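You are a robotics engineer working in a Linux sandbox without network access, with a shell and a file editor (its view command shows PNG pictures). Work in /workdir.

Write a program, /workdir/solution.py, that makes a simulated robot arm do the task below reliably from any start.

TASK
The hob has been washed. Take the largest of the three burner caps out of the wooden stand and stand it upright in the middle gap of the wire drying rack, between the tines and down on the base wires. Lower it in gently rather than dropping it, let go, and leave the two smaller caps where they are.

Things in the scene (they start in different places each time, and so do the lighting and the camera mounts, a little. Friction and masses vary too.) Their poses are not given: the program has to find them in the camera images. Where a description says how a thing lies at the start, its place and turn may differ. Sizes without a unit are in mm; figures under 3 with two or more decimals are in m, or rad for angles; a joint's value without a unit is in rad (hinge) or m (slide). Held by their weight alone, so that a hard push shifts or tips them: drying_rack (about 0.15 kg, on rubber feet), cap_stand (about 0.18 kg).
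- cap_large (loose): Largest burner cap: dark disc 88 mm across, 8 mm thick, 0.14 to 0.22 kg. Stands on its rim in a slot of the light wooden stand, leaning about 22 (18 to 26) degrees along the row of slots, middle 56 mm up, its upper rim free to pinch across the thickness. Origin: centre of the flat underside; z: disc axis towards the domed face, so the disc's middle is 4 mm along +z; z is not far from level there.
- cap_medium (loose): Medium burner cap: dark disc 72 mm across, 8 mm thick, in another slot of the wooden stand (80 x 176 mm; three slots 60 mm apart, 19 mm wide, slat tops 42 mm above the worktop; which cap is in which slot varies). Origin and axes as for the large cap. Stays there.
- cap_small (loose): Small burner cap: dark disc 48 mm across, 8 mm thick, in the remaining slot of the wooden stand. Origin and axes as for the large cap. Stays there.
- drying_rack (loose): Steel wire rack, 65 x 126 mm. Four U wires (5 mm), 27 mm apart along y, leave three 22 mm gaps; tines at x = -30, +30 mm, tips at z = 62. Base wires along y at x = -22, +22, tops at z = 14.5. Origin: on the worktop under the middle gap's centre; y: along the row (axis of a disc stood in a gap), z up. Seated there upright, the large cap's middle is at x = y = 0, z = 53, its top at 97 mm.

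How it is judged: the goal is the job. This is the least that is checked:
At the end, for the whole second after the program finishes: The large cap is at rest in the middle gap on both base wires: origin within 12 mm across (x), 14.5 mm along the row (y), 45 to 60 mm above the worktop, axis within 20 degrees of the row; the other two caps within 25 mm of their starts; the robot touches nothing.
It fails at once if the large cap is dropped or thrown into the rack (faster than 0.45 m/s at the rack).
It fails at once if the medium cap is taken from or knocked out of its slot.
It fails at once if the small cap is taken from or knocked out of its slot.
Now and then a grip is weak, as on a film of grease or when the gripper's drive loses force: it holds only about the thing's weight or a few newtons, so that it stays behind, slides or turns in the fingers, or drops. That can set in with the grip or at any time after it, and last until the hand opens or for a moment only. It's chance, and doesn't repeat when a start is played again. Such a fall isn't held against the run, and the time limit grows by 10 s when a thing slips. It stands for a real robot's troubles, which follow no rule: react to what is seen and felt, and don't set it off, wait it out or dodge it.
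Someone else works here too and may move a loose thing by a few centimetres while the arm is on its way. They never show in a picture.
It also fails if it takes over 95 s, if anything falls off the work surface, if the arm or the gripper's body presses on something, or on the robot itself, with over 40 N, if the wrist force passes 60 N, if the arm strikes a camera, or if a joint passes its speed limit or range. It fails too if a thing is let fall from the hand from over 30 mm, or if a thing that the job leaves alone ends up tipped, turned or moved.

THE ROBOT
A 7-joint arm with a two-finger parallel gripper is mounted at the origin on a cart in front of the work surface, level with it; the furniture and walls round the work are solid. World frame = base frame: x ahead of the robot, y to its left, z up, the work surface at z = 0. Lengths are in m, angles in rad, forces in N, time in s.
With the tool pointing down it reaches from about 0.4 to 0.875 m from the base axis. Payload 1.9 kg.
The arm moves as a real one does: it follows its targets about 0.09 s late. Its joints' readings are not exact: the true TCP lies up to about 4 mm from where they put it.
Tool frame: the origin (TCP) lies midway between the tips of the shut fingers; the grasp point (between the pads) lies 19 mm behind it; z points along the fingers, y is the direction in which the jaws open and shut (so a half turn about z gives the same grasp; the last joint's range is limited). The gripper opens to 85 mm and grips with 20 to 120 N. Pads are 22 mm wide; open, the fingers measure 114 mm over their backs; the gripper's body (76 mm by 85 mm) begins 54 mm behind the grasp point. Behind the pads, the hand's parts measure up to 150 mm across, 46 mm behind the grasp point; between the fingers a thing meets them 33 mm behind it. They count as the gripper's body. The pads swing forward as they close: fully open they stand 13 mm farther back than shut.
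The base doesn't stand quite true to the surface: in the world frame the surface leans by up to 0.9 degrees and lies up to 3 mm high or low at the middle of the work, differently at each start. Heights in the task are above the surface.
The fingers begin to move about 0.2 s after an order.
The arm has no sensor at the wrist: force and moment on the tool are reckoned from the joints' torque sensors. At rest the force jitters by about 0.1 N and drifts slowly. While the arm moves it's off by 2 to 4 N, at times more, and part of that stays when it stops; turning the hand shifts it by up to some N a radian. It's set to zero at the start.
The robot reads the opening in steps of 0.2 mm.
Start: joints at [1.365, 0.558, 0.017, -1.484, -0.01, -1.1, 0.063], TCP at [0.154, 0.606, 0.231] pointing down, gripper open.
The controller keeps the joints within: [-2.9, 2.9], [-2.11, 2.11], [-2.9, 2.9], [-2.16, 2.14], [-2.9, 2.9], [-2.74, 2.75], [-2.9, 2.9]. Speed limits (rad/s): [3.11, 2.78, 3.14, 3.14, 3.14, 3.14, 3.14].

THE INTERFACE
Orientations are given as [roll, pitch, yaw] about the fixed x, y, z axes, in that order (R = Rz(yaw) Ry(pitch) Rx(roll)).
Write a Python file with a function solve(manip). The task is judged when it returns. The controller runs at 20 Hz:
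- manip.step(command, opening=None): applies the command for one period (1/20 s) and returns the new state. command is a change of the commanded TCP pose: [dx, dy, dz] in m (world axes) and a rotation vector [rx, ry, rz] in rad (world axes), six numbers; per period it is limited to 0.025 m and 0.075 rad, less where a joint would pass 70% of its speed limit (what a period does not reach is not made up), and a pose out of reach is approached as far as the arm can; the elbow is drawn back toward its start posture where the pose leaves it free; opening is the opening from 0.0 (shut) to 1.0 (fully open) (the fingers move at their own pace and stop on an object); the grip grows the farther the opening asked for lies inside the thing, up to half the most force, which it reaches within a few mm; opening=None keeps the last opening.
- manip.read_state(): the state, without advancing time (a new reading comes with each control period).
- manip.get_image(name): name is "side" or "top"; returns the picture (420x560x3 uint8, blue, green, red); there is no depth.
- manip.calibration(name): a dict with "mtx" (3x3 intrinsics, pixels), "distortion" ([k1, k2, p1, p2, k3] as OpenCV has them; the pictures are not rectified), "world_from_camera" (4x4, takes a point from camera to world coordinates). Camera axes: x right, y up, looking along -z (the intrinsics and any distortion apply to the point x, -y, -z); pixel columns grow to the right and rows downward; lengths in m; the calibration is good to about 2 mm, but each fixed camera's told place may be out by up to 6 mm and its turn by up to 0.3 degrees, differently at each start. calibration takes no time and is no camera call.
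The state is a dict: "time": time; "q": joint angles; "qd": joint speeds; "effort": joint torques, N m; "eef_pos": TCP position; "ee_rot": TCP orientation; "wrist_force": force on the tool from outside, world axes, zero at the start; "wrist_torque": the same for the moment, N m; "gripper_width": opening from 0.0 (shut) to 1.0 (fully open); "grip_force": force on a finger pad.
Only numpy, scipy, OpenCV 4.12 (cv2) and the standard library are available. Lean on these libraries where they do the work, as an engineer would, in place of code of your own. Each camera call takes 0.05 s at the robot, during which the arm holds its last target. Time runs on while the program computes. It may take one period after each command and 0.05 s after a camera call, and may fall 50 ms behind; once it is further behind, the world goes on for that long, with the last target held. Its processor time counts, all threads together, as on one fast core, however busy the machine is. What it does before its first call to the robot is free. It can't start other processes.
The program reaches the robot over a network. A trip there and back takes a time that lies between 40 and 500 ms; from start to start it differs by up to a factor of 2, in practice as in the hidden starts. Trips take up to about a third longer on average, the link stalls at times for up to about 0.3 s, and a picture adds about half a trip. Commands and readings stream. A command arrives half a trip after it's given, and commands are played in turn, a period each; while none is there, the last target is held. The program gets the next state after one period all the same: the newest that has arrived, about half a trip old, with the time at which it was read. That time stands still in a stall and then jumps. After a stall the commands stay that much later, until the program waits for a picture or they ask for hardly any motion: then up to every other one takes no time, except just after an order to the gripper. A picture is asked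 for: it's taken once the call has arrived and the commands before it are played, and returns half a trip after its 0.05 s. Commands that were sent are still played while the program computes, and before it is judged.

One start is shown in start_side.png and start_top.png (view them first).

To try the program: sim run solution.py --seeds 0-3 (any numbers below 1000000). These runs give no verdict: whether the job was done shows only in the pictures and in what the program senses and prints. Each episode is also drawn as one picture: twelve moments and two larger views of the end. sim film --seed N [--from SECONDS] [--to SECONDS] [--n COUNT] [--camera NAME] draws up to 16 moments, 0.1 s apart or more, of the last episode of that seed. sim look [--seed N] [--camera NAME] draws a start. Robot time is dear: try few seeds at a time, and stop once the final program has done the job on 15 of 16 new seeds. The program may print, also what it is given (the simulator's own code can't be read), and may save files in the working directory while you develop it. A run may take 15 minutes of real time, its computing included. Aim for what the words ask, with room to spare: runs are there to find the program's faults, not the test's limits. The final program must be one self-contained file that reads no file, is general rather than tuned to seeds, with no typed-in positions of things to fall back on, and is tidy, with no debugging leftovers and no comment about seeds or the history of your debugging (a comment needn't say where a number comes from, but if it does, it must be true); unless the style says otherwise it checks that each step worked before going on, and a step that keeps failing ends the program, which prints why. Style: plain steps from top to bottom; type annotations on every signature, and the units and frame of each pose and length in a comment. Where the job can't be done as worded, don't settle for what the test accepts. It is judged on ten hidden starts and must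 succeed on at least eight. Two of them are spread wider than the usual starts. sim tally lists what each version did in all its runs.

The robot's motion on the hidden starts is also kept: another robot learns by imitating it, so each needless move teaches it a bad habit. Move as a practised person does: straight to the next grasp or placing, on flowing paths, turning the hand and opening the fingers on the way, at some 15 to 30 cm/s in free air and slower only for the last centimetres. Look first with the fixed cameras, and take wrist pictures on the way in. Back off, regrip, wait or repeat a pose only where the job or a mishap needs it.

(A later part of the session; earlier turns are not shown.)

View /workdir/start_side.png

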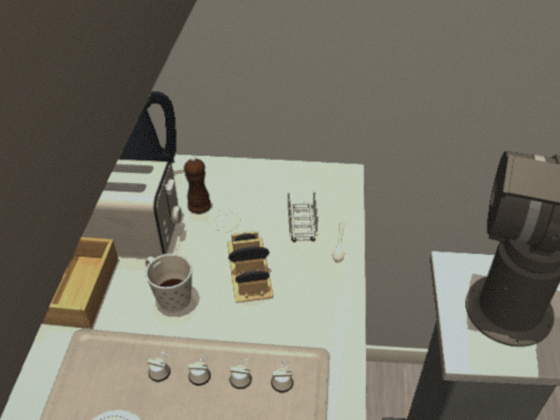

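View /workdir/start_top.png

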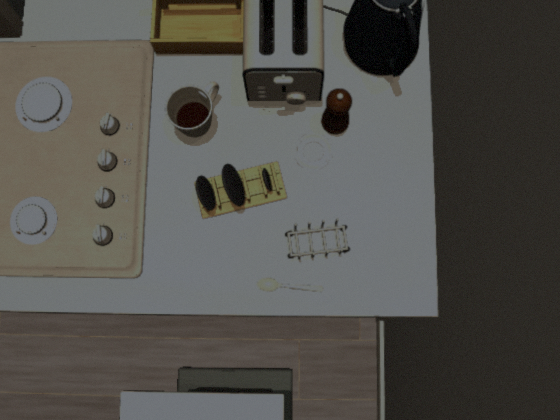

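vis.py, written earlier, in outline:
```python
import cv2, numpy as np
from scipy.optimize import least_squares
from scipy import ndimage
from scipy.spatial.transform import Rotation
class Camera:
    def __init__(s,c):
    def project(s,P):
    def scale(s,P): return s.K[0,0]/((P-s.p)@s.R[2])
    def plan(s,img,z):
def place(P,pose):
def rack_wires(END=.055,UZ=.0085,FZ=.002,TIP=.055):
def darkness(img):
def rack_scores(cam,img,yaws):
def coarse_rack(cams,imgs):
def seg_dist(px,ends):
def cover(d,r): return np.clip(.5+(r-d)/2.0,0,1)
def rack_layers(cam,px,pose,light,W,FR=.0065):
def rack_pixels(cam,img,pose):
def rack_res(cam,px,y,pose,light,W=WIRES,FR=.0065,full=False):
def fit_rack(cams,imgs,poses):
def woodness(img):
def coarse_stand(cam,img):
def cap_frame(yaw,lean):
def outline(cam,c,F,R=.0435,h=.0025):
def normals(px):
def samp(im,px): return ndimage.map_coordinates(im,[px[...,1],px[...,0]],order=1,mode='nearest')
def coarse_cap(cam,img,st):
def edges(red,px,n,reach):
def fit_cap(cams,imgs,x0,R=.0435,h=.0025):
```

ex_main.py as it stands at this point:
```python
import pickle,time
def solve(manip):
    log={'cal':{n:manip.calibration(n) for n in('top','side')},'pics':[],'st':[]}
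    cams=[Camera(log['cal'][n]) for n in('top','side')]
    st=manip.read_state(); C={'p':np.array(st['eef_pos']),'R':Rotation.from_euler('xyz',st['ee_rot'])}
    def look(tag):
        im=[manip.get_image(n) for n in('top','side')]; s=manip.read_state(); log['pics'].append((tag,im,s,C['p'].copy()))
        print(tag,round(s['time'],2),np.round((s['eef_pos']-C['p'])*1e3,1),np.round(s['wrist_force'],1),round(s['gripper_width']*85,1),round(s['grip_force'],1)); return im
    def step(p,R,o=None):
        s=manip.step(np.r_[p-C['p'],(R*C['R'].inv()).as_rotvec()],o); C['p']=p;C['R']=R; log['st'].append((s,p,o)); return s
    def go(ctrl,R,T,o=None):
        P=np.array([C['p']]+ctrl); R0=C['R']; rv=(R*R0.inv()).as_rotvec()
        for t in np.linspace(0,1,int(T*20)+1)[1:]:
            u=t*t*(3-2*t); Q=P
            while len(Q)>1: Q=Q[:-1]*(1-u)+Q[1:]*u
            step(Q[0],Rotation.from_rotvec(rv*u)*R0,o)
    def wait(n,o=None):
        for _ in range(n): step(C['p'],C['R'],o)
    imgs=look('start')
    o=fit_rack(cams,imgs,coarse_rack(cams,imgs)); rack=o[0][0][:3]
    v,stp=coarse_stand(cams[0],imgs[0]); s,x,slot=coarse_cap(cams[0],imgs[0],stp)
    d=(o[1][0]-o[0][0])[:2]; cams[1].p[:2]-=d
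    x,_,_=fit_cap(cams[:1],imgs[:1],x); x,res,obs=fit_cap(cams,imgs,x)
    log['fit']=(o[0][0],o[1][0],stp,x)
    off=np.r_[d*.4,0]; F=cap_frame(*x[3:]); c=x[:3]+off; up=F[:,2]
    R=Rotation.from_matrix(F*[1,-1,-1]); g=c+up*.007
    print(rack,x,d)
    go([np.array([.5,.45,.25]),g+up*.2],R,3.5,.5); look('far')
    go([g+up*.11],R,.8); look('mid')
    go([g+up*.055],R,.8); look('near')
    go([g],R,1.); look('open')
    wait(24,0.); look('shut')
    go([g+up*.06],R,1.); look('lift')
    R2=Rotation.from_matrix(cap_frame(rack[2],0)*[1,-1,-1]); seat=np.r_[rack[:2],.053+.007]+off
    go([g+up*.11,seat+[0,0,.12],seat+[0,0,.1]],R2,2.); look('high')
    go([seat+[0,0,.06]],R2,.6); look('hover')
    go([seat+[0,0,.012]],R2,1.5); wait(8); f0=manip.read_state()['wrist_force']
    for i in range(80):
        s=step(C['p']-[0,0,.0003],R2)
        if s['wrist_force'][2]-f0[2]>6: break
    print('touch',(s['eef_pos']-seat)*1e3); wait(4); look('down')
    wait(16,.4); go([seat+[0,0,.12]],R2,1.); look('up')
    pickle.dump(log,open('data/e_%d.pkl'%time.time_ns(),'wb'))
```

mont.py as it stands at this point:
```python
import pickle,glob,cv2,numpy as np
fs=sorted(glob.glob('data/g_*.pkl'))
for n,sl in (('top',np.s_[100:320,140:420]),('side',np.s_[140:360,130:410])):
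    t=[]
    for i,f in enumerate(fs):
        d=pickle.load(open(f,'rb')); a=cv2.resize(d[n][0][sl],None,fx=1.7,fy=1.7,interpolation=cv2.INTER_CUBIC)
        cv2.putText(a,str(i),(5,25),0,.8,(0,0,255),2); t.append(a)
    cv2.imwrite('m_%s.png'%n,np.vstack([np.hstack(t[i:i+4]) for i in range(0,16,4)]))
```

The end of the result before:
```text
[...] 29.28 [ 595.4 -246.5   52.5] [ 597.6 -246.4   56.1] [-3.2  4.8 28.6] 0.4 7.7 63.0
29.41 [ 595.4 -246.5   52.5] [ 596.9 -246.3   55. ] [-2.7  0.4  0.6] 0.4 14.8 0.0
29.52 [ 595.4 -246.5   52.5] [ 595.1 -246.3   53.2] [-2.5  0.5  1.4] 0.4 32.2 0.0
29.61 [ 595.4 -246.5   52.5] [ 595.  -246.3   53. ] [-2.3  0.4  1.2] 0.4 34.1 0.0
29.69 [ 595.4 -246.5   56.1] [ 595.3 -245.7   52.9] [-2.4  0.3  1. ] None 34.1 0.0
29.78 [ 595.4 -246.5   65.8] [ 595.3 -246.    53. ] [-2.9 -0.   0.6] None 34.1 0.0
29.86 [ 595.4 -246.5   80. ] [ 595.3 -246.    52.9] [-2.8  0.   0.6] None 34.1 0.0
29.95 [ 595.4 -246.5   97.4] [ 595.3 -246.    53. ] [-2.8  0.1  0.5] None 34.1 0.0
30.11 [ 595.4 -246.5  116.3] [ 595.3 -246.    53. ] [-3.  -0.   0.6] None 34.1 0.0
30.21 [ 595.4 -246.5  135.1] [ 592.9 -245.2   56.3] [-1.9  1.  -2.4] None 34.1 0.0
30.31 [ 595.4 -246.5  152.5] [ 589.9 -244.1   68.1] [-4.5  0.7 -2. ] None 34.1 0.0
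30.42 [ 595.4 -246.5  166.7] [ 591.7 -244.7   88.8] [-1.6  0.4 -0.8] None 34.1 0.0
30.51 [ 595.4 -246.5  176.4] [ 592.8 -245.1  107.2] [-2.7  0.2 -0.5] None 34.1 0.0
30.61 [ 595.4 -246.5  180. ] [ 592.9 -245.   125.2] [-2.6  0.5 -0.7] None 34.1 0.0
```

```bash
cd /workdir; cat > t4.py <<'E'
from vis import *
import vis,pickle
np.set_printoptions(precision=2,suppress=True,linewidth=200)
R=pickle.load(open('racks.pkl','rb')); X=[]
for cams,imgs,o in R:
    v,st=coarse_stand(cams[0],imgs[0]); X.append(coarse_cap(cams[0],imgs[0],st)[1]); cams[1].p[:2]-=(o[1][0]-o[0][0])[:2]
for Rr,h in[(.0435,.0025),(.043,.0025),(.043,.0015),(.0435,.001),(.0425,.0015),(.043,.0005)]:
    O=[]
    for i,((cams,imgs,o),x) in enumerate(zip(R,X)):
        if i==11: continue
        xt,rt,_=fit_cap(cams[:1],imgs[:1],x,Rr,h); xj,r,_=fit_cap(cams,imgs,xt,Rr,h)
        O.append([xt[2]*1e3,np.degrees(xt[4]),np.mean(np.abs(rt)),xj[2]*1e3,np.degrees(xj[4]),np.mean(np.abs(r))])
    print(Rr,h,np.mean(O,0),np.std(O,0))
E
OMP_NUM_THREADS=1 python3 t4.py
python3 - <<'E'
s=open('/workdir/ex_main.py').read()
s=s.replace("look('far')","pass").replace("go([g+up*.11],R,.8); look('mid')","go([g+up*.08],R,.8); look('mid')").replace("look('near')","pass").replace("look('open')","pass").replace("look('lift')","pass").replace("look('high')","pass")
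a=s.index("    go([seat+[0,0,.012]]"); b=s.index("    pickle.dump")
s=s[:a]+'''    for w in(3,4,5,5.5,6,6.5,7):
        wait(18,w/85); s=manip.read_state(); print(w,s['gripper_width']*85,s['grip_force'])
'''+s[b:]
open('/workdir/ex2.py','w').write(open('/workdir/vis.py').read()+s)
E
sim run ex2.py --seeds 3
```

```text
0.0435 0.0025 [55.41 19.42  0.82 51.35 20.08  0.72] [0.18 1.15 0.3  2.48 1.02 0.22]
0.043 0.0025 [55.68 19.98  0.64 51.93 20.5   0.64] [0.17 1.14 0.32 2.52 1.07 0.21]
0.043 0.0015 [55.87 21.75  0.52 53.95 22.    0.53] [0.19 1.13 0.3  2.63 1.14 0.22]
0.0435 0.001 [55.67 22.04  0.56 54.3  22.16  0.59] [0.18 1.18 0.29 2.63 1.04 0.23]
0.0425 0.0015 [56.16 22.34  0.52 54.65 22.57  0.52] [0.2  1.13 0.29 2.65 1.15 0.2 ]
0.043 0.0005 [56.08 23.56  0.48 56.12 23.51  0.52] [0.21 1.16 0.26 2.68 1.15 0.19]
seed 3: ran (25.0 s, 0.94 s of it while the program computed)
  peaks (forces smoothed over 0.04 s; joint_speed as a share of its limit): {'wrist_N': 2.18, 'joint_speed': 0.27}; upsets: ['drying_rack was moved 25 mm at 6.3 s']
  printed:
    start 1.05 [ 0. -0.  0.] [-0.  0. -0.] 85.0 0.0
      0.825/0.522  0.825/0.763[ 0.56290615 -0.2882969   0.05365679] [ 0.56006401 -0.1440854   0.05016466 -0.44645093  0.3283015 ] [-0.0002123  -0.00057375]
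    mid 7.61 [0.  0.3 0.5] [-0.4 -2.5 -0.6] 42.5 0.0
    shut 11.91 [0.4 0.4 0.9] [-0.7 -2.  -3. ] 7.7 59.5
    hover 16.97 [-0.2  0.5 -0.2] [-0.8 -2.4 -1.8] 7.7 59.5
    3 7.671896955503511 59.47628080844879
    4 7.671896955503511 59.47599470615387
    5 7.671896955503511 59.73370850086212
    5.5 8.046135831381733 29.823205769062042
    6 7.671896955503511 58.350775837898254
    6.5 7.859016393442622 41.66099488735199
    7 7.859016393442622 41.662428975105286
seed 3 drawn, picture: /workdir/pics/film_20_3.png
1 run
```

```bash
cd /workdir; cat > solution.py <<'E'
"""Take the largest burner cap out of its stand and stand it in the rack's middle gap.

Lengths are in m, angles in rad, forces in N and times in s unless noted. Frames:
  robot frame  the world frame as the arm's readings give it;
  scene frame  the world frame as the top camera sees it, with the worktop at z = 0.
The two differ by a few mm. That offset is first guessed from the two cameras and then
measured on the cap in the hand.
"""
from __future__ import annotations

import copy
from dataclasses import dataclass, replace
from typing import Any, Callable, Iterator

import cv2
import numpy as np
from scipy import ndimage
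from scipy.interpolate import BSpline
from scipy.optimize import least_squares
from scipy.spatial.transform import Rotation

Array = np.ndarray
UP = np.array([0.0, 0.0, 1.0])

# ---- The things (m, each in its own frame) ----
CAP_HEIGHT = 0.056                # large cap's middle above the worktop, in the stand
CAP_LEAN = np.radians(22.0)
RIM_RADIUS, RIM_HALF = 0.043, 0.0012    # the cap's rounded rim as its outline shows it
STAND_HALF = (0.040, 0.088)
SLOTS = (-0.06, 0.0, 0.06)        # slot centres along the stand's row
SLOT_SHIFT = 0.011                # a leaning cap's middle from its slot's centre
SEAT_HEIGHT = 0.053               # large cap's middle above the worktop, in the rack
TINE_ROWS = 0.027 * np.array([-1.5, -0.5, 0.5, 1.5])
WIRE_RADIUS, FOOT_RADIUS = 0.0025, 0.0065
RACK_WIRES = np.array(            # end points of 8 tines, 8 level wires and 4 feet
    [[(x, y, 0.0085), (x, y, 0.055)] for x in (-0.03, 0.03) for y in TINE_ROWS]
    + [[(-0.03, y, 0.0085), (0.03, y, 0.0085)] for y in TINE_ROWS]
    + [[(x, -0.055, 0.012), (x, 0.055, 0.012)] for x in (-0.022, 0.022)]
    + [[(-0.022, y, 0.012), (0.022, y, 0.012)] for y in (-0.055, 0.055)]
    + [[(x, y, 0.001), (x, y, 0.002)] for x in (-0.022, 0.022) for y in (-0.055, 0.055)])

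# ---- The part of the worktop that is searched (scene frame, m) ----
AREA_LOW, AREA_HIGH = np.array([0.32, -0.48]), np.array([0.78, 0.18])
ROW_TURNS = np.radians(np.arange(-66.0, 67.0, 3.0))     # a row's turn from the y axis

# ---- The hand and its motion ----
PERIOD = 0.05
FULL_OPENING = 0.085
PICK_OPENING, RELEASE_OPENING = 0.044, 0.055
CAP_AHEAD = 0.007                 # the held cap's middle lies this far beyond the TCP
STRAIGHTEN = np.radians(4.0)      # the hand leans this much less than the cap ...
PINCH_BIAS = 0.003                # ... and aims to the side to which the cap is free to tip
STANDOFF = 0.08                   # last look before the grasp, back along the fingers
HOVER_HEIGHT = 0.122              # held cap's middle above the worktop at the last look
CARRY_HEIGHT = 0.175              # TCP height at which the held cap clears the others
FAST, CAREFUL = 0.28, 0.12        # m/s
ACCELERATION, TURN_RATE = 0.5, 0.7      # m/s^2, rad/s
TRIES = 3


class Failure(Exception):
    """A step has failed for good."""


class CapLost(Exception):
    """The cap is not, or no longer, held."""


# ======================================================================== cameras

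class Camera:
    """A fixed camera; `place` is its position (scene frame, m)."""

    def __init__(self, name: str, calibration: dict[str, Any]) -> None:
        pose = np.asarray(calibration["world_from_camera"], float)
        self.name = name
        self.matrix = np.asarray(calibration["mtx"], float)
        self.distortion = np.asarray(calibration["distortion"], float)
        self.turn = np.diag([1.0, -1.0, -1.0]) @ pose[:3, :3].T     # world to OpenCV axes
        self.place = pose[:3, 3]

    def shifted(self, shift: Array) -> Camera:
        """The same camera, taken to stand `shift` (m) away from here."""
        other = copy.copy(self)
        other.place = self.place + shift
        return other

    def project(self, points: Array) -> Array:
        """Pixels (column, row) of points (scene frame, m)."""
        local = (points.reshape(-1, 3) - self.place) @ self.turn.T
        pixels, _ = cv2.projectPoints(local, np.zeros(3), np.zeros(3), self.matrix, self.distortion)
        return pixels.reshape(points.shape[:-1] + (2,))

    def scale(self, point: Array) -> float:
        """Pixels per m at a point (scene frame, m)."""
        return float(self.matrix[0, 0] / ((point - self.place) @ self.turn[2]))

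    def plan(self, picture: Array, height: float, cell: float) -> Array:
        """The picture laid on a level plane over the search area: rows x, columns y, `cell` m each."""
        corner = np.append(AREA_LOW, height) - self.place
        rays = self.turn @ np.column_stack([(0, cell, 0), (cell, 0, 0), corner])
        rows, columns = np.rint((AREA_HIGH - AREA_LOW) / cell).astype(int)
        maps = cv2.initUndistortRectifyMap(self.matrix, self.distortion, np.linalg.inv(rays),
                                           np.eye(3), (columns, rows), cv2.CV_32FC1)
        return cv2.remap(picture, *maps, cv2.INTER_LINEAR)


@dataclass
class View:
    """A picture (blue, green, red) and the camera that took it."""
    camera: Camera
    picture: Array

    def grey(self) -> Array:
        return cv2.GaussianBlur(cv2.cvtColor(self.picture.astype(np.float32), cv2.COLOR_BGR2GRAY), (0, 0), 0.5)

    def red(self) -> Array:
        """The channel in which the caps stand out best from both the wood and the worktop."""
        return self.picture[..., 2].astype(np.float32)

    def warmth(self) -> Array:
        """Log ratio of red to blue: high on wood, whether lit or shaded."""
        colour = cv2.GaussianBlur(self.picture.astype(np.float32), (0, 0), 0.7) + 8.0
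        return np.log(colour[..., 2] / colour[..., 0])


def placed(points: Array, pose: Array) -> Array:
    """Points of a thing (own frame, m) in the scene frame, for its pose (x m, y m, yaw rad)."""
    return points @ Rotation.from_rotvec(pose[2] * UP).as_matrix().T + (pose[0], pose[1], 0.0)


def refine(residuals: Callable[[Array], Array], start: Array, unit: Array, outlier: float) -> Array:
    """Robust least squares from `start`; `unit` is a small but telling change of each parameter."""
    origin = 100.0      # least_squares takes its difference steps relative to the value
    fit = least_squares(lambda x: residuals(start + (x - origin) * unit), np.full(len(start), origin),
                        diff_step=1e-3, loss="soft_l1", f_scale=outlier, ftol=1e-3, xtol=1e-4, max_nfev=12)
    return start + (fit.x - origin) * unit


# ======================================================================== finding the cap

@dataclass
class Disc:
    """The large cap: middle (scene frame, m), yaw of its row from y and lean towards +y (rad)."""
    middle: Array
    yaw: float
    lean: float

    def axes(self) -> Array:
        """Columns: across the disc, along its axis, up the disc."""
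        return Rotation.from_euler("xz", [-self.lean, self.yaw]).as_matrix()

    def outline(self, camera: Camera) -> Array:
        """Points round the rim (scene frame, m) that make up the outline seen by the camera."""
        across, axis, upward = self.axes().T
        angles = np.linspace(0.0, 2.0 * np.pi, 72, endpoint=False)
        spokes = np.outer(np.cos(angles), across) + np.outer(np.sin(angles), upward)
        sight = (self.middle - camera.place) / np.linalg.norm(self.middle - camera.place)
        face = np.tanh(-8.0 * spokes @ sight) * np.sign(axis @ sight)
        return self.middle + RIM_RADIUS * spokes + RIM_HALF * np.outer(face, axis)


def open_rim(view: View, disc: Disc, hand: Array | None, lowest: float) -> tuple[Array, Array, Array]:
    """Which outline points are in sight, with their pixels and outward normals in the picture.

    Points behind the hand (spheres x, y, z, radius; scene frame, m) or below `lowest` (m) are not.
    """
    points = disc.outline(view.camera)
    pixels = view.camera.project(points)
    along = np.roll(pixels, -1, axis=0) - np.roll(pixels, 1, axis=0)
    normals = along[:, ::-1] * (1.0, -1.0) / np.linalg.norm(along, axis=1, keepdims=True)
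    normals *= np.sign(np.sum((pixels - pixels.mean(axis=0)) * normals))
    seen = points[:, 2] > lowest
    if hand is not None:
        rays = points - view.camera.place
        rays /= np.linalg.norm(rays, axis=1, keepdims=True)
        misses = np.linalg.norm(np.cross(rays[:, None], hand[:, :3] - view.camera.place), axis=2)
        seen &= np.all(misses > hand[:, 3], axis=1)
    return seen, pixels[seen], normals[seen]


def outline_scores(view: View, disc: Disc, shifts: Array, hand: Array | None, lowest: float) -> Array:
    """How well a dark outline shows (0 to 1) with the disc moved by each of `shifts` (m)."""
    _, pixels, normals = open_rim(view, disc, hand, lowest)
    if len(pixels) < 8:
        return np.zeros(len(shifts))
    level = np.log(cv2.GaussianBlur(view.red(), (0, 0), 0.7) + 15.0)
    moves = view.camera.project(disc.middle + shifts) - view.camera.project(disc.middle)
    inside, outside = (cv2.remap(level, (moves[:, None] + pixels + side * normals).astype(np.float32),
                                 None, cv2.INTER_LINEAR) for side in (-1.5, 1.5))
    unevenness = np.abs(inside - np.median(inside, axis=1, keepdims=True))
    return np.mean(np.clip(2.0 * (outside - inside), -0.5, 1.0) - np.minimum(unevenness, 0.5), axis=1)


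def rim_edges(view: View, pixels: Array, normals: Array, reach: float) -> tuple[Array, Array]:
    """Where the cap's dark ends along each normal, within `reach` pixels, and whether it does."""
    steps = np.arange(-reach - 1.0, reach + 2.1, 0.25)
    samples = pixels[:, None] + steps[:, None] * normals[:, None]
    profiles = ndimage.map_coordinates(view.red(), samples.transpose(2, 0, 1)[::-1], order=1)
    dark = np.median(profiles[:, :4])
    rise = 14.0 + 0.1 * dark
    each = np.arange(len(pixels))
    first = np.argmax(profiles > dark + rise, axis=1)
    beyond = profiles[each, np.minimum(first + 6, len(steps) - 1)]
    found = (first > 1) & (first < len(steps) - 6) & (beyond > dark + rise)
    half = np.maximum((dark + beyond) / 2.0, dark + 0.7 * rise)
    over = np.maximum(np.argmax(profiles > half[:, None], axis=1), 1)
    slope = np.maximum(profiles[each, over] - profiles[each, over - 1], 1e-3)
    distance = steps[over] - 0.25 * (profiles[each, over] - half) / slope
    return pixels + distance[:, None] * normals, found


def fit_disc(views: list[View], start: Disc, prior: Disc, spread: tuple[float, ...],
             hand: Array | None = None, lowest: tuple[float, ...] = (0.0, 0.0)) -> tuple[Disc, list[float]]:
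    """Fit the disc to its edges; also gives, for each view, the share of the open rim that fits.

    `spread` is how far x, y, z (m), yaw and lean (rad) may well lie from the prior's.
    """
    expected = np.r_[prior.middle, prior.yaw, prior.lean]
    disc, edges = start, []

    def misfits(trial: Disc) -> list[Array]:
        return [np.sum((camera.project(trial.outline(camera)[seen]) - edge) * normals, axis=1)[found]
                if found.any() else np.zeros(0) for camera, seen, normals, edge, found in edges]

    def residuals(x: Array) -> Array:
        return np.concatenate([m / 0.5 for m in misfits(Disc(x[:3], x[3], x[4]))] + [(x - expected) / spread])

    for reach in (3.0, 2.0):
        edges = []
        for view, low in zip(views, lowest):
            seen, pixels, normals = open_rim(view, disc, hand, low)
            edge, found = rim_edges(view, pixels, normals, reach) if seen.any() else (pixels, seen)
            edges.append((view.camera, seen, normals, edge, found))
        x = refine(residuals, np.r_[disc.middle, disc.yaw, disc.lean], np.array([1e-3] * 3 + [0.02] * 2), 1.0)
        disc = Disc(x[:3], x[3], x[4])
    shares = [np.sum(np.abs(m) < 0.7) / max(edge[1].sum(), 16) for m, edge in zip(misfits(disc), edges)]
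    return disc, shares


def grid(*reaches: float, step: float = 0.002) -> Array:
    """Shifts (m) up to the given reach along each of three axes."""
    axes = [step * np.arange(-round(reach / step), round(reach / step) + 1) for reach in reaches]
    return np.stack(np.meshgrid(*axes), axis=-1).reshape(-1, 3)


def best_match(view: View, guesses: list[Disc], shifts: Array, hand: Array | None,
               lowest: float) -> tuple[float, Disc]:
    """The best score among the guesses, each moved by each shift (m), and the disc that gives it."""
    scores = np.array([outline_scores(view, guess, shifts, hand, lowest) for guess in guesses])
    which, shift = np.unravel_index(np.argmax(scores), scores.shape)
    return scores.max(), replace(guesses[which], middle=guesses[which].middle + shifts[shift])


def find_stand(top: View) -> Array:
    """Pose of the wooden stand (x m, y m, yaw rad; scene frame), to a few mm."""
    cell = 0.004
    warmth, red = (top.camera.plan(layer, 0.015, cell) for layer in (top.warmth(), top.red()))
    wood = np.clip((warmth - np.median(warmth)) / 0.25, 0, 1) * np.clip(2.5 * red / np.median(red), 0, 1)
    cells = np.mgrid[-30:31, -30:31, 0:1].reshape(3, -1).T * cell
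    found = []
    for yaw in ROW_TURNS:
        beyond = np.max(np.abs(placed(cells, np.array([0, 0, -yaw])))[:, :2] - STAND_HALF, axis=1)
        board, border = beyond < 0, (beyond >= 0) & (beyond < 0.012)
        kernel = (board / board.sum() - border / border.sum()).reshape(61, 61)
        _, score, _, (column, row) = cv2.minMaxLoc(cv2.filter2D(wood, -1, kernel.astype(np.float32)))
        found.append((score, *(AREA_LOW + cell * np.array([row, column])), yaw))
    return np.array(max(found)[1:])


TOP_LOWEST, SIDE_LOWEST = 0.03, 0.06    # the slats hide the rim below these heights (m)


def find_cap(top: View, side: View) -> tuple[Disc, Array] | None:
    """The large cap in the stand, and how far (m) from there the side camera sees it."""
    stand = find_stand(top)
    matches = []
    for slot in SLOTS:
        for sign in (1.0, -1.0):
            guess = Disc(placed(np.array([0, slot + sign * SLOT_SHIFT, CAP_HEIGHT]), stand), stand[2], sign * CAP_LEAN)
            top_score, above = best_match(top, [guess], grid(0.01, 0.01, 0), None, TOP_LOWEST)
            side_score, aside = best_match(side, [above], grid(0.016, 0.022, 0), None, SIDE_LOWEST)
            matches.append((2.0 * top_score + side_score, above, aside))
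    _, above, aside = max(matches, key=lambda match: match[0])
    cap, (top_share,) = fit_disc([top], above, above, (0.01, 0.01, 2e-4, 0.04, 0.04), lowest=(TOP_LOWEST,))
    aside = replace(cap, middle=aside.middle)
    aside, (side_share,) = fit_disc([side], aside, aside, (0.01, 0.01, 2e-4, 0.003, 0.003), lowest=(SIDE_LOWEST,))
    print("DBG find_cap", top_share, side_share)
    return (cap, aside.middle - cap.middle) if top_share > 0.6 and side_share > 0.4 else None


def find_cap_again(side: View, cap: Disc, hand: Array) -> Disc | None:
    """The cap in the stand within a few cm of where it was, seen past the hand."""
    found, (share,) = fit_disc([side], cap, cap, (0.004, 0.004, 2e-4, 0.01, 0.003), hand, (SIDE_LOWEST,))
    print("DBG again", share, (found.middle - cap.middle) * 1e3)
    if share > 0.7 and np.linalg.norm(found.middle - cap.middle) < 0.003:
        return cap
    guesses = [replace(cap, yaw=cap.yaw + turn) for turn in np.radians(np.arange(-16, 17, 4))]
    _, match = best_match(side, guesses, grid(0.046, 0.046, 0), hand, SIDE_LOWEST)
    found, (share,) = fit_disc([side], match, match, (0.01, 0.01, 2e-4, 0.05, 0.003), hand, (SIDE_LOWEST,))
    print("DBG again2", share, (found.middle - cap.middle) * 1e3, found.yaw - cap.yaw)
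    return found if share > 0.55 else None


def find_pinched_cap(top: View, expected: Disc, hand: Array) -> Disc | None:
    """The cap just pinched in the stand, from the part that shows beside the hand."""
    _, match = best_match(top, [expected], grid(0.004, 0.01, 0, step=0.001), hand, TOP_LOWEST)
    found, (share,) = fit_disc([top], match, expected, (0.002, 0.005, 2e-4, 0.003, 0.003), hand, (TOP_LOWEST,))
    print("DBG pinched", share, (found.middle - expected.middle) * 1e3)
    return found if share > 0.6 else None


def find_held_cap(side: View, top: View, expected: Disc, hand: Array) -> Disc | None:
    """The cap in the hand, which may have slid or turned between the pads."""
    spread = (0.006, 0.002, 0.005, 0.003, 0.003)
    in_plane = (grid(0.03, 0, 0.026) - 0.012 * UP) @ expected.axes().T
    _, match = best_match(side, [expected], in_plane, hand, 0.0)
    found, (share,) = fit_disc([side], match, expected, spread, hand)
    print("DBG held side", share, (found.middle - expected.middle) * 1e3)
    if share < 0.4:
        return None
    sight = (found.middle - side.camera.place) / np.linalg.norm(found.middle - side.camera.place)
    _, match = best_match(top, [found], np.outer(np.linspace(-0.011, 0.011, 23), sight), hand, 0.0)
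    both, shares = fit_disc([side, top], match, expected, spread, hand)
    print("DBG held both", shares, (both.middle - expected.middle) * 1e3)
    return both if shares[0] > 0.8 * share and shares[1] > 0.6 else found


def cap_is_seated(side: View, rack: Array, hand: Array) -> bool:
    """Whether the cap shows in the middle gap of the rack (x m, y m, yaw rad; scene frame)."""
    seat = Disc(np.array([rack[0], rack[1], SEAT_HEIGHT]), rack[2], 0.0)
    guesses = [replace(seat, lean=lean) for lean in np.radians(np.arange(-18, 19, 6))]
    _, match = best_match(side, guesses, grid(0.01, 0.012, 0), hand, 0.03)
    found, (share,) = fit_disc([side], match, seat, (0.004, 0.004, 0.001, 0.06, 0.2), hand, (0.03,))
    print("DBG seated", share, (found.middle - seat.middle) * 1e3, np.degrees([found.yaw - seat.yaw, found.lean]))
    return bool(share > 0.4 and np.linalg.norm(found.middle - seat.middle) < 0.012)


# ======================================================================== finding the rack

def rack_scores(view: View, cell: float) -> Iterator[Array]:
    """For each of ROW_TURNS, a plan of how well dark tines and feet show round each cell."""
    grey = view.grey()
    ground = cv2.morphologyEx(grey, cv2.MORPH_CLOSE, np.ones((7, 7), np.uint8))
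    dark = np.minimum((ground - grey) / (ground + 15.0), 0.35)
    tines = np.mean([view.camera.plan(dark, z, cell) for z in (0.02, 0.03, 0.04, 0.05)], axis=0)
    rows, columns = tines.shape
    pad = round(0.09 / cell)
    tines, feet = np.pad(tines, pad), np.pad(view.camera.plan(dark, 0.003, cell), pad)
    probes = [(tines, 1.0, 0.030, TINE_ROWS), (tines, -0.5, 0.041, TINE_ROWS),       # plan, weight, x, y
              (tines, -0.5, 0.030, 0.027 * np.arange(-2, 3)),
              (feet, 0.8, 0.024, (-0.058, 0.058)), (feet, -0.4, 0.010, (-0.074, 0.074))]
    for yaw in ROW_TURNS:
        score = np.zeros((rows, columns), np.float32)
        for plan, weight, x, ys in probes:
            points = placed(np.array([(s * x, y, 0.0) for s in (-1, 1) for y in ys]), np.array([0, 0, yaw]))
            for row, column, _ in np.rint(points / cell).astype(int) + pad:
                score += weight / len(points) * plan[row:row + rows, column:column + columns]
        yield score


class RackPatch:
    """The pixels round the rack in one view, to be explained by its wires and their shadows."""

    def __init__(self, view: View, pose: Array, usable: Array) -> None:
        mask = np.zeros(usable.shape, np.uint8)
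        ends = view.camera.project(placed(RACK_WIRES, pose))
        cv2.polylines(mask, np.rint(ends).astype(np.int32), False, 1, 9)
        rows, columns = np.nonzero(mask & usable)
        contrast, shade = wire_contrast(view, pose)
        self.camera = view.camera
        self.pixels = np.array([columns, rows], np.float32)
        self.contrast, self.shade = contrast[rows, columns], shade[rows, columns]

    def misfit(self, pose: Array, shadow: Array) -> Array:
        """Residuals for a pose (x m, y m, yaw rad) and a shadow's run in x, y per unit of height."""
        layers = rack_layers(self.camera, self.pixels, pose, shadow)
        basis = np.vstack([layers, layers * self.shade]).astype(float)
        tones = np.linalg.solve(basis @ basis.T + 0.05 * np.eye(len(basis)), basis @ self.contrast)
        return tones @ basis - self.contrast

    def fit(self, pose: Array, shadow: Array) -> tuple[Array, float]:
        """The best pose near the given one, and the share of the contrast it explains."""
        x = refine(lambda x: self.misfit(x[:3], x[3:]), np.r_[pose, shadow],
                   np.array([0.001, 0.001, 0.02, 0.05, 0.05]), 0.08)
        return x[:3], float(1.0 - np.var(self.misfit(x[:3], x[3:])) / np.var(self.contrast))


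def wire_contrast(view: View, pose: Array) -> tuple[Array, Array]:
    """Each pixel's contrast to the worktop behind it, and how deep in shade that lies (0: lit)."""
    grey = view.grey()
    ground = grey.astype(np.uint8)
    for operation in (cv2.MORPH_CLOSE, cv2.MORPH_OPEN):
        ground = cv2.morphologyEx(ground, operation, np.ones((9, 9), np.uint8))
    ground = cv2.medianBlur(ground, 5).astype(np.float32) + 1.0
    centre = view.camera.project(np.array([pose[0], pose[1], 0.0]))
    lit = np.percentile(cv2.getRectSubPix(ground, (120, 120), tuple(centre)), 85)
    return grey / ground - 1.0, np.clip(1.0 - ground / lit, 0.0, 0.6)


def rack_layers(camera: Camera, pixels: Array, pose: Array, shadow: Array) -> Array:
    """How much of each pixel is tine, level wire, a level wire's shine, foot, shadow; then ones."""
    wires = placed(RACK_WIRES, pose)
    shadows = wires[:16] + wires[:16, :, 2:] * np.append(shadow, -1.0)
    ends = camera.project(np.concatenate([wires, shadows])).astype(np.float32)
    run = (ends[:, 1] - ends[:, 0])[..., None]
    offset = pixels - ends[:, 0, :, None]
    along = np.clip(np.sum(offset * run, axis=1) / (np.sum(run * run, axis=1) + 1e-6), 0.0, 1.0)
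    offset -= along[:, None] * run
    squared = np.sum(offset * offset, axis=1)
    scale = camera.scale(wires[0, 0])

    def cover(which: slice, radius: float) -> Array:
        return np.clip(0.5 + (radius * scale - np.sqrt(squared[which].min(axis=0))) / 2.0, 0.0, 1.0)

    tine = cover(slice(0, 8), WIRE_RADIUS)
    level, shine = ((1.0 - tine) * cover(slice(8, 16), r) for r in (WIRE_RADIUS, 0.4 * WIRE_RADIUS))
    foot = (1.0 - tine - level) * cover(slice(16, 20), FOOT_RADIUS)
    shaded = (1.0 - tine - level - foot) * cover(slice(20, None), 0.8 * WIRE_RADIUS)
    return np.array([tine, level, shine, foot, shaded, np.ones_like(tine)])


def not_wood(view: View) -> Array:
    """Mask of the pixels clear of the stand and other wooden things."""
    warmth = view.warmth()
    return ~ndimage.binary_dilation(warmth > np.median(warmth[::4, ::4]) + 0.3, iterations=2)


@dataclass
class Rack:
    """Pose (x m, y m, yaw rad; scene frame) and the run of its shadows per unit of height."""
    pose: Array
    shadow: Array


def find_rack(top: View, side: View, side_error: Array) -> tuple[Rack, Array] | None:
    """The rack, and how far (m) from there the side camera sees it; `side_error` is a guess at that."""
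    cell = 0.002
    found = []
    aligned = View(side.camera.shifted(-side_error), side.picture)
    for yaw, above, aside in zip(ROW_TURNS, rack_scores(top, cell), rack_scores(aligned, cell)):
        _, score, _, (column, row) = cv2.minMaxLoc(above + cv2.dilate(aside, np.ones((7, 7), np.uint8)))
        found.append((score, *(AREA_LOW + cell * np.array([row, column])), yaw))
    pose = np.array(max(found)[1:])
    patch = RackPatch(top, pose, not_wood(top))
    shadow = min(grid(0.9, 0.9, 0, step=0.3)[:, :2], key=lambda run: np.var(patch.misfit(pose, run)))
    pose, top_share = patch.fit(pose, shadow)
    start = min((pose + (0, dy, 0) for dy in np.linspace(-0.008, 0.008, 9)),
                key=lambda trial, patch=RackPatch(aligned, pose, not_wood(side)): np.var(patch.misfit(trial, shadow)))
    aside_pose, side_share = RackPatch(aligned, start, not_wood(side)).fit(start, shadow)
    print("DBG rack", pose, shadow, top_share, side_share, (aside_pose - pose) * [1e3, 1e3, 57.3])
    if top_share < 0.35:
        return None
    if side_share > 0.35:
        side_error = side_error + np.append(aside_pose[:2] - pose[:2], 0.0)
    return Rack(pose, shadow), side_error


def find_rack_again(side: View, rack: Rack, held: Disc | None) -> Rack | None:
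    """The rack within a few cm of where it was, partly hidden by the held cap and in its shade."""
    usable = not_wood(side).astype(np.uint8)
    if held is not None:
        outline = np.rint(side.camera.project(held.outline(side.camera))).astype(np.int32)
        cv2.fillPoly(usable, [outline], 0)
        cv2.polylines(usable, [outline], True, 0, 5)
    contrast, shade = wire_contrast(side, rack.pose)
    contrast = np.clip(contrast, -0.4, 0.4) * usable
    centre = np.array([rack.pose[0], rack.pose[1], 0.02])
    half, reach = 44, 30        # pixels
    corner = np.rint(side.camera.project(centre)).astype(int) - half
    pixels = (np.mgrid[:2 * half + 1, :2 * half + 1][::-1].reshape(2, -1) + corner[:, None]).astype(np.float32)
    size = (2 * (half + reach) + 1,) * 2
    contrast, shaded = (cv2.getRectSubPix(layer, size, tuple(corner + float(half)))
                        for layer in (contrast, (shade > 0.15).astype(np.float32)))
    shifts = grid(0.046, 0.046, 0, step=0.001)
    columns, rows = (np.rint(side.camera.project(centre + shifts) - side.camera.project(centre)).astype(int) + reach).clip(0, 2 * reach).T
    found = []
    for yaw in rack.pose[2] + np.radians(np.arange(-20, 21, 4)):
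        layers = rack_layers(side.camera, pixels, np.append(rack.pose[:2], yaw), rack.shadow).reshape(6, 2 * half + 1, -1)
        def match(picture: Array, layer: Array) -> Array:
            layer = layer - cv2.blur(layer, (7, 7))
            return cv2.matchTemplate(picture, (layer / np.linalg.norm(layer)).astype(np.float32), cv2.TM_CCORR)
        score = sum(match(contrast * part, layers[k]) ** 2 for part in (shaded, 1 - shaded) for k in (0, 1))
        score = (score + 2 * np.minimum(match(contrast, layers[3]), 0) ** 2)[rows, columns]
        found.append((score.max(), *(rack.pose[:2] + shifts[score.argmax(), :2]), yaw))
    pose = np.array(max(found)[1:])
    pose, share = RackPatch(side, pose, usable).fit(pose, rack.shadow)
    print("DBG rack again", share, (pose - rack.pose) * [1e3, 1e3, 57.3])
    if np.all(np.abs(pose - rack.pose) < (0.003, 0.004, 0.05)):
        return rack
    return replace(rack, pose=pose) if share > 0.25 else None


# ======================================================================== moving the arm

def pinch_turn(disc: Disc) -> Rotation:
    """The tool's orientation with the fingers pointing down the disc and the jaws along its axis."""
    return Rotation.from_matrix(disc.axes() * (1.0, -1.0, -1.0))


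class Arm:
    """Streams targets to the arm; `target` (robot frame, m) and `turn` are the last ones sent."""

    def __init__(self, manip: Any) -> None:
        self.manip = manip
        self.state = manip.read_state()
        self.target = np.array(self.state["eef_pos"], float)
        self.turn = Rotation.from_euler("xyz", self.state["ee_rot"])

    @property
    def position(self) -> Array:
        """The TCP as last read (robot frame, m)."""
        return np.asarray(self.state["eef_pos"], float)

    @property
    def force(self) -> Array:
        """The force on the tool as last read (robot frame, N)."""
        return np.asarray(self.state["wrist_force"], float)

    @property
    def width(self) -> float:
        """The opening as last read (m)."""
        return float(self.state["gripper_width"]) * FULL_OPENING

    def step(self, target: Array, turn: Rotation, opening: float | None = None) -> None:
        """One period towards a TCP pose (robot frame, m), with an opening in m."""
        command = np.r_[target - self.target, (turn * self.turn.inv()).as_rotvec()]
        self.state = self.manip.step(command, None if opening is None else opening / FULL_OPENING)
        self.target, self.turn = target, turn

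    def hold(self, seconds: float, opening: float | None = None, until: Callable[[], bool] = lambda: False) -> bool:
        """Keep still for the time, or until the condition is met; says whether it was."""
        for _ in range(round(seconds / PERIOD)):
            self.step(self.target, self.turn, opening)
            if until():
                return True
        return False

    def glide(self, corners: list[Array], speed: float, turn: Rotation | None = None, opening: float | None = None,
              turning: tuple[float, float] = (0.0, 0.9), until: Callable[[], bool] = lambda: False) -> bool:
        """Follow a rounded path by the corners (robot frame, m) to the last, at up to `speed` (m/s).

        The hand turns between the `turning` shares of the way. Says whether `until` cut it short.
        """
        corners = np.array([self.target, *corners])
        degree = min(2, len(corners) - 1)
        knots = np.r_[[0.0] * degree, np.linspace(0, 1, len(corners) - degree + 1), [1.0] * degree]
        path = BSpline(knots, corners, degree)(np.linspace(0, 1, 300))
        way = np.r_[0.0, np.cumsum(np.linalg.norm(np.diff(path, axis=0), axis=1) + 1e-9)]
        first = self.turn
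        swing = ((first if turn is None else turn) * first.inv()).as_rotvec()
        share = np.clip((way / way[-1] - turning[0]) / (turning[1] - turning[0]), 0.0, 1.0)
        turned = share * share * (3.0 - 2.0 * share)
        halfway = (way[1:] + way[:-1]) / 2.0
        speeds = np.minimum(speed, np.sqrt(2.0 * ACCELERATION * np.minimum(halfway, (way[-1] - halfway) / 2.0)))
        times = np.r_[0.0, np.cumsum(np.maximum(np.diff(way) / speeds, np.diff(turned) * np.linalg.norm(swing) / TURN_RATE))]
        for now in np.linspace(0.0, times[-1], int(times[-1] / PERIOD) + 2)[1:]:
            target = np.array([np.interp(now, times, coordinate) for coordinate in path.T])
            self.step(target, Rotation.from_rotvec(np.interp(now, times, turned) * swing) * first, opening)
            if until():
                return True
        return False

    def look(self, camera: Camera) -> View:
        picture = self.manip.get_image(camera.name)
        self.state = self.manip.read_state()
        return View(camera, picture)

    def has_cap(self) -> bool:
        """Whether something as thick as a cap is between the pads."""
        return 0.003 < self.width < 0.012

    def bulk(self, offset: Array) -> Array:
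        """The hand as spheres (x, y, z, radius; scene frame, m); `offset` is robot minus scene frame."""
        jaw = self.width / 2.0
        fingers = [(0.0, side * (jaw + y), z, radius) for side in (-1, 1) for y, z, radius in
                   ((0.005, -0.010, 0.016), (0.008, -0.030, 0.018), (0.020, -0.055, 0.025), (0.028, -0.085, 0.030))]
        spheres = np.array(fingers + [(0, 0, -0.10, 0.046), (0, 0, -0.14, 0.050), (0, 0, -0.19, 0.048)])
        spheres[:, :3] = self.turn.apply(spheres[:, :3]) + self.position - offset
        return spheres


# ======================================================================== the job

@dataclass
class Scene:
    """What is known of the scene."""
    top: Camera
    side_at_stand: Camera     # the side camera, shifted to agree with the top one at the stand ...
    side_at_rack: Camera      # ... and at the rack
    offset: Array             # robot frame minus scene frame (m)
    cap: Disc                 # where the cap stands, or stood, in the stand
    rack: Rack


def survey(arm: Arm, top: Camera, side: Camera) -> Scene:
    """Find the cap and the rack with both cameras."""
    for _ in range(TRIES):
        top_view, side_view = arm.look(top), arm.look(side)
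        cap = find_cap(top_view, side_view)
        rack = find_rack(top_view, side_view, cap[1]) if cap else None
        if cap and rack:
            offset = (cap[1] + rack[1]) / 2.0 * (0.5, 0.3, 0.0)     # the side camera is less sure of y
            print("DBG survey", cap, rack)
            return Scene(top, side.shifted(-cap[1]), side.shifted(-rack[1]), offset, cap[0], rack[0])
    raise Failure("the drying rack was not found" if cap else "the large cap was not found in the stand")


def grasp_pose(scene: Scene) -> tuple[Array, Rotation, Array]:
    """TCP position (robot frame, m) and orientation for the pinch, and the way up the cap."""
    cap, sign = scene.cap, np.sign(scene.cap.lean)
    _, axis, upward = cap.axes().T
    position = cap.middle + CAP_AHEAD * upward - sign * PINCH_BIAS * axis + scene.offset
    return position, pinch_turn(replace(cap, lean=cap.lean - sign * STRAIGHTEN)), upward


def held_cap(arm: Arm, scene: Scene) -> Disc:
    """Where the cap is if it sits in the hand as it was pinched."""
    across, _, downward = arm.turn.as_matrix().T
    yaw = np.arctan2(across[1], across[0])
    lean = np.arcsin(np.cross(across, UP) @ downward)
    return Disc(arm.position + CAP_AHEAD * downward - scene.offset, yaw, lean)


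def approach(arm: Arm, scene: Scene) -> None:
    """Go to just above the cap, swinging round the arm's base if it is far."""
    position, turn, upward = grasp_pose(scene)
    corners = [position + STANDOFF * upward]
    if np.linalg.norm(corners[0] - arm.target) > 0.15:
        entry = position + (STANDOFF + 0.07) * upward
        bend = (arm.target + entry) / 2.0
        bend[:2] *= max(1.0, 0.52 / np.linalg.norm(bend[:2]))
        corners = [bend, entry, *corners]
    arm.glide(corners, FAST, turn, PICK_OPENING)


def pick(arm: Arm, scene: Scene) -> None:
    """From just above the cap: check that it is still there, reach down round it and pinch it."""
    cap = find_cap_again(arm.look(scene.side_at_stand), scene.cap, arm.bulk(scene.offset))
    if cap is None:
        raise CapLost("the cap is not where it stood")
    scene.cap = cap
    position, turn, upward = grasp_pose(scene)
    free = arm.force
    if arm.glide([position + (STANDOFF - 0.01) * upward, position + 0.05 * upward, position], CAREFUL, turn,
                 turning=(0.0, 0.5), until=lambda: np.linalg.norm(arm.force - free) > 10.0):
        raise CapLost("the fingers met something on the way to the cap")
    arm.hold(0.5, opening=0.0)
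    view = arm.look(scene.top)
    if not arm.hold(0.05, until=lambda: arm.state["grip_force"] > 30.0) and not arm.hold(0.6, until=lambda: arm.state["grip_force"] > 30.0) or not arm.has_cap():
        raise CapLost("the fingers got no firm hold of the cap")
    print("DBG grip", arm.width, arm.state["grip_force"], arm.force - free)
    expected = held_cap(arm, scene)
    seen = find_pinched_cap(view, expected, arm.bulk(scene.offset))
    if seen is not None:
        scene.offset = scene.offset + expected.middle - seen.middle


def upright(scene: Scene, height: float) -> Disc:
    """The cap square with the rack's middle gap, its middle `height` (m) above the worktop."""
    x, y, yaw = scene.rack.pose
    return Disc(np.array([x, y, height]), yaw, 0.0)


def carry(arm: Arm, scene: Scene) -> None:
    """Draw the cap out of its slot and bring it over the rack, turning it upright on the way."""
    upward = -arm.turn.as_matrix()[:, 2]
    goal = upright(scene, HOVER_HEIGHT)
    hover = goal.middle + CAP_AHEAD * UP + scene.offset
    clear = arm.target + upward * (CARRY_HEIGHT - arm.target[2]) / upward[2]
    corners = [arm.target + 0.03 * upward, clear, np.append(hover[:2], CARRY_HEIGHT), hover]
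    if arm.glide(corners, FAST, pinch_turn(goal), turning=(0.2, 0.9), until=lambda: not arm.has_cap()):
        raise CapLost("the cap slipped out of the fingers")


def line_up(arm: Arm, scene: Scene) -> Array:
    """Look at the held cap and the rack; gives the TCP position (robot frame, m) that seats the cap."""
    for _ in range(TRIES):
        top, side = arm.look(scene.top), arm.look(scene.side_at_rack)
        if not arm.has_cap():
            raise CapLost("the cap slipped out of the fingers")
        cap = find_held_cap(side, top, held_cap(arm, scene), arm.bulk(scene.offset))
        rack = find_rack_again(side, scene.rack, cap) if cap else None
        if cap and rack:
            scene.rack = rack
            goal = upright(scene, SEAT_HEIGHT)
            lever = cap.middle + scene.offset - arm.position
            return goal.middle + scene.offset - (pinch_turn(goal) * arm.turn.inv()).apply(lever)
    raise Failure("the rack was not found again" if cap else "the cap was not seen in the hand")


def lower(arm: Arm, scene: Scene, seat: Array) -> bool:
    """Lower the cap until it is felt to rest; says whether that was at the TCP position `seat`."""
    heights, speeds = (0.004, 0.011, 0.046, 0.060), (0.005, 0.025, 0.025, 0.05)    # m above the seat, m/s
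    turn = pinch_turn(upright(scene, SEAT_HEIGHT))
    above = np.append(seat[:2], max(arm.target[2] - 0.005, seat[2] + 0.06))
    if np.linalg.norm((above - arm.target)[:2]) > 0.006 or above[2] > arm.target[2]:
        arm.glide([above], CAREFUL, turn)
    readings = [arm.force[2]] * 20
    touched = False
    while not touched and arm.position[2] > seat[2] - 0.008:
        drop = PERIOD * np.interp(arm.target[2] - seat[2], heights, speeds)
        target = arm.target + 0.25 * (seat - arm.target) * (1.0, 1.0, 0.0) - drop * UP
        arm.step(target, Rotation.from_rotvec(0.25 * (turn * arm.turn.inv()).as_rotvec()) * arm.turn)
        if not arm.has_cap():
            raise CapLost("the cap slipped out of the fingers")
        readings.append(arm.force[2])
        touched = readings[-1] - np.median(readings[-20:-4]) > 3.0
    print("DBG touch", touched, (arm.position - seat) * 1e3, (arm.target - seat) * 1e3, np.round(readings[-8:], 1))
    arm.step(np.append(arm.target[:2], arm.position[2]), arm.turn)      # take back what was sent past the touch
    return bool(touched and arm.position[2] < seat[2] + 0.012)


def place(arm: Arm, scene: Scene) -> None:
    """From above the rack: seat the cap in the middle gap, let go and rise clear."""
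    for _ in range(TRIES):
        seat = line_up(arm, scene)
        hover_height = arm.target[2]
        if lower(arm, scene, seat):
            break
        print("The cap did not come to rest on the base wires; lining it up again.")
        arm.glide([np.append(arm.target[:2], hover_height)], CAREFUL)
    else:
        raise Failure("the cap would not go down into the middle gap")
    if not arm.hold(2.0, RELEASE_OPENING, until=lambda: arm.width > 0.02):
        raise Failure("the fingers did not open")
    arm.glide([arm.target + 0.09 * UP], FAST)


def solve(manip: Any) -> None:
    cv2.setNumThreads(1)
    top, side = (Camera(name, manip.calibration(name)) for name in ("top", "side"))
    arm = Arm(manip)
    try:
        scene = survey(arm, top, side)
        approach(arm, scene)
        pick(arm, scene)
        carry(arm, scene)
        place(arm, scene)
        print(cap_is_seated(arm.look(scene.side_at_rack), scene.rack.pose, arm.bulk(scene.offset)))
    except (Failure, CapLost) as failure:
        print(f"Stopped: {failure}.")
E
cat > wrap.txt <<'E'

_solve = solve
def solve(manip):
    import pickle, time, traceback
    np.set_printoptions(precision=3, suppress=True, linewidth=200)
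    log = []
    class P:
        def __getattr__(s, n):
            def f(*a):
                r = getattr(manip, n)(*a); log.append((n, a, r)); return r
            return f
    try: _solve(P())
    except Exception: print(traceback.format_exc())
    key = '%.5f' % manip.calibration('top')['world_from_camera'][0][3]
    print('KEY', key)
    pickle.dump(log, open('data/r_%s_%d.pkl' % (key, time.time()), 'wb'))
E
cat > t5.py <<'E'
import pickle,glob,time,numpy as np,cv2
from solution import *
cv2.setNumThreads(1); np.set_printoptions(precision=3,suppress=True,linewidth=200)
for i,f in enumerate(sorted(glob.glob('data/g_*.pkl'))):
    d=pickle.load(open(f,'rb')); V=[View(Camera(n,d[n+'_cal']),d[n][0]) for n in('top','side')]
    t=time.process_time(); c=find_cap(*V); t1=time.process_time(); r=find_rack(*V,c[1]); print(i,'%.2f %.2f'%(t1-t,time.process_time()-t1),c[0].middle,np.degrees([c[0].yaw,c[0].lean]),c[1]*1e3,r[1]*1e3)
E
OMP_NUM_THREADS=1 python3 t5.py
```

```text
DBG find_cap 0.9811320754716981 1.0
DBG rack [ 0.568 -0.008 -0.346] [0. 0.] 0.8387168439327769 0.882496103024617 [-1.09  -6.763  0.246]
0 0.51 0.56 [ 0.575 -0.232  0.056] [18.689 22.16 ] [-7.417 11.568 -0.006] [-8.507  4.805 -0.006]
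DBG find_cap 1.0 1.0
DBG rack [ 0.594 -0.243  0.307] [-0.3  0.3] 0.8801084313773387 0.8452985584594771 [-0.372  0.116 -0.087]
1 0.30 0.36 [ 0.465 -0.047  0.056] [18.092 22.638] [ 3.342 -8.508  0.002] [ 2.97  -8.392  0.002]
DBG find_cap 1.0 0.9090909090909091
DBG rack [ 0.574 -0.006 -0.29 ] [ 0.  -0.6] 0.7593354064770079 0.7817093613837773 [-0.522 -8.663 -0.1  ]
2 0.32 0.36 [ 0.521 -0.182  0.056] [ 3.395 19.384] [ 1.25  16.212  0.011] [0.728 7.549 0.011]
DBG find_cap 1.0 1.0
DBG rack [ 0.545  0.005 -0.3  ] [-0.3 -0.3] 0.8816052301436877 0.8584463782564309 [-0.707 -0.278  0.42 ]
3 0.39 0.41 [ 0.51  -0.298  0.056] [-13.755  22.297] [6.501 0.113 0.01 ] [ 5.794 -0.165  0.01 ]
DBG find_cap 1.0 0.9696969696969697
DBG rack [ 0.563 -0.288  0.055] [0. 0.] 0.8700385372771301 0.802114442460077 [-0.811 -2.825 -0.324]
4 0.30 0.33 [ 0.558 -0.145  0.056] [-25.285  22.204] [ 0.508  2.107 -0.002] [-0.303 -0.718 -0.002]
DBG find_cap 1.0 0.9696969696969697
DBG rack [ 0.535 -0.351 -0.16 ] [0.3 0.3] 0.8459653012353077 0.80664999840221 [2.68  0.622 0.657]
5 0.33 0.39 [ 0.615 -0.073  0.056] [-29.667  21.201] [0.389 3.913 0.002] [3.069 4.536 0.002]
DBG find_cap 1.0 1.0
DBG rack [ 0.603 -0.052 -0.089] [0. 0.] 0.8499048925851251 0.8379741626244466 [ 2.209 -1.118 -0.13 ]
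6 0.27 0.35 [ 0.574 -0.328  0.056] [-13.293  23.45 ] [-1.785  3.38  -0.004] [ 0.423  2.262 -0.004]
DBG find_cap 1.0 1.0
DBG rack [ 0.406 -0.333 -0.198] [0. 0.] 0.8844663250760864 0.8013928315477077 [-0.447  1.997  0.402]
7 0.49 0.47 [ 0.503 -0.115  0.056] [-16.078  21.849] [ 0.143 -0.112 -0.008] [-0.304  1.885 -0.008]
DBG find_cap 0.9811320754716981 1.0
DBG rack [ 0.517 -0.014  0.198] [ 0.  -0.3] 0.8511969324215902 0.8699162092259408 [0.415 1.923 0.101]
8 0.46 0.65 [ 0.481 -0.267  0.056] [-15.982  22.497] [ -1.665 -10.947   0.009] [-1.25  -9.024  0.009]
DBG find_cap 1.0 1.0
DBG rack [ 0.601 -0.346  0.188] [-0.3  0. ] 0.8588146953323594 0.7755364823178036 [0.815 3.515 0.611]
9 0.45 0.53 [ 0.53  -0.063  0.056] [18.13  22.305] [-5.83  13.984  0.002] [-5.015 17.499  0.002]
DBG find_cap 1.0 1.0
DBG rack [ 0.532 -0.027 -0.252] [0.3 0.6] 0.8832409021064223 0.826088883344916 [-1.145  0.662  0.316]
10 0.48 0.57 [ 0.503 -0.181  0.056] [34.404 23.028] [0.598 4.535 0.002] [-0.546  5.197  0.002]
DBG find_cap 0.9811320754716981 0.9393939393939394
DBG rack [ 0.558 -0.048 -0.331] [-0.6 -0.6] 0.7430896014978667 0.6393246979774969 [-0.355  0.042  0.122]
11 0.40 0.57 [ 0.434 -0.244  0.056] [-27.077  20.785] [17.654  1.689  0.016] [17.299  1.731  0.016]
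DBG find_cap 1.0 0.9696969696969697
DBG rack [ 0.531 -0.246 -0.231] [0.  0.3] 0.869581764540126 0.8443865723465349 [ 0.95  -4.365  0.411]
12 0.50 0.60 [ 0.462 -0.057  0.056] [-11.125  22.228] [ 0.891 -0.21   0.003] [ 1.841 -4.576  0.003]
DBG find_cap 0.9811320754716981 1.0
DBG rack [ 0.466 -0.362 -0.172] [0. 0.] 0.8389725356305333 0.8109810578574826 [ 0.584 -0.9    0.725]
13 0.50 0.48 [ 0.557 -0.106  0.056] [-20.171  23.538] [-8.114 -3.245 -0.01 ] [-7.53  -4.145 -0.01 ]
DBG find_cap 1.0 1.0
DBG rack [ 0.619 -0.327  0.255] [0.6 0.3] 0.8291679165565098 0.8215003106250253 [-0.318 -2.045 -0.535]
14 0.32 0.62 [ 0.558 -0.098  0.056] [14.28  23.265] [ 6.392 -5.672  0.003] [ 6.074 -7.717  0.003]
DBG find_cap 0.7169811320754716 0.9696969696969697
DBG rack [ 0.543 -0.068 -0.322] [0.  0.3] 0.8451732453731526 0.825568505634589 [-0.145 -3.621 -0.149]
15 0.45 0.48 [ 0.604 -0.315  0.056] [16.278 24.525] [-3.456  5.113  0.003] [-3.6    1.492  0.003]
```

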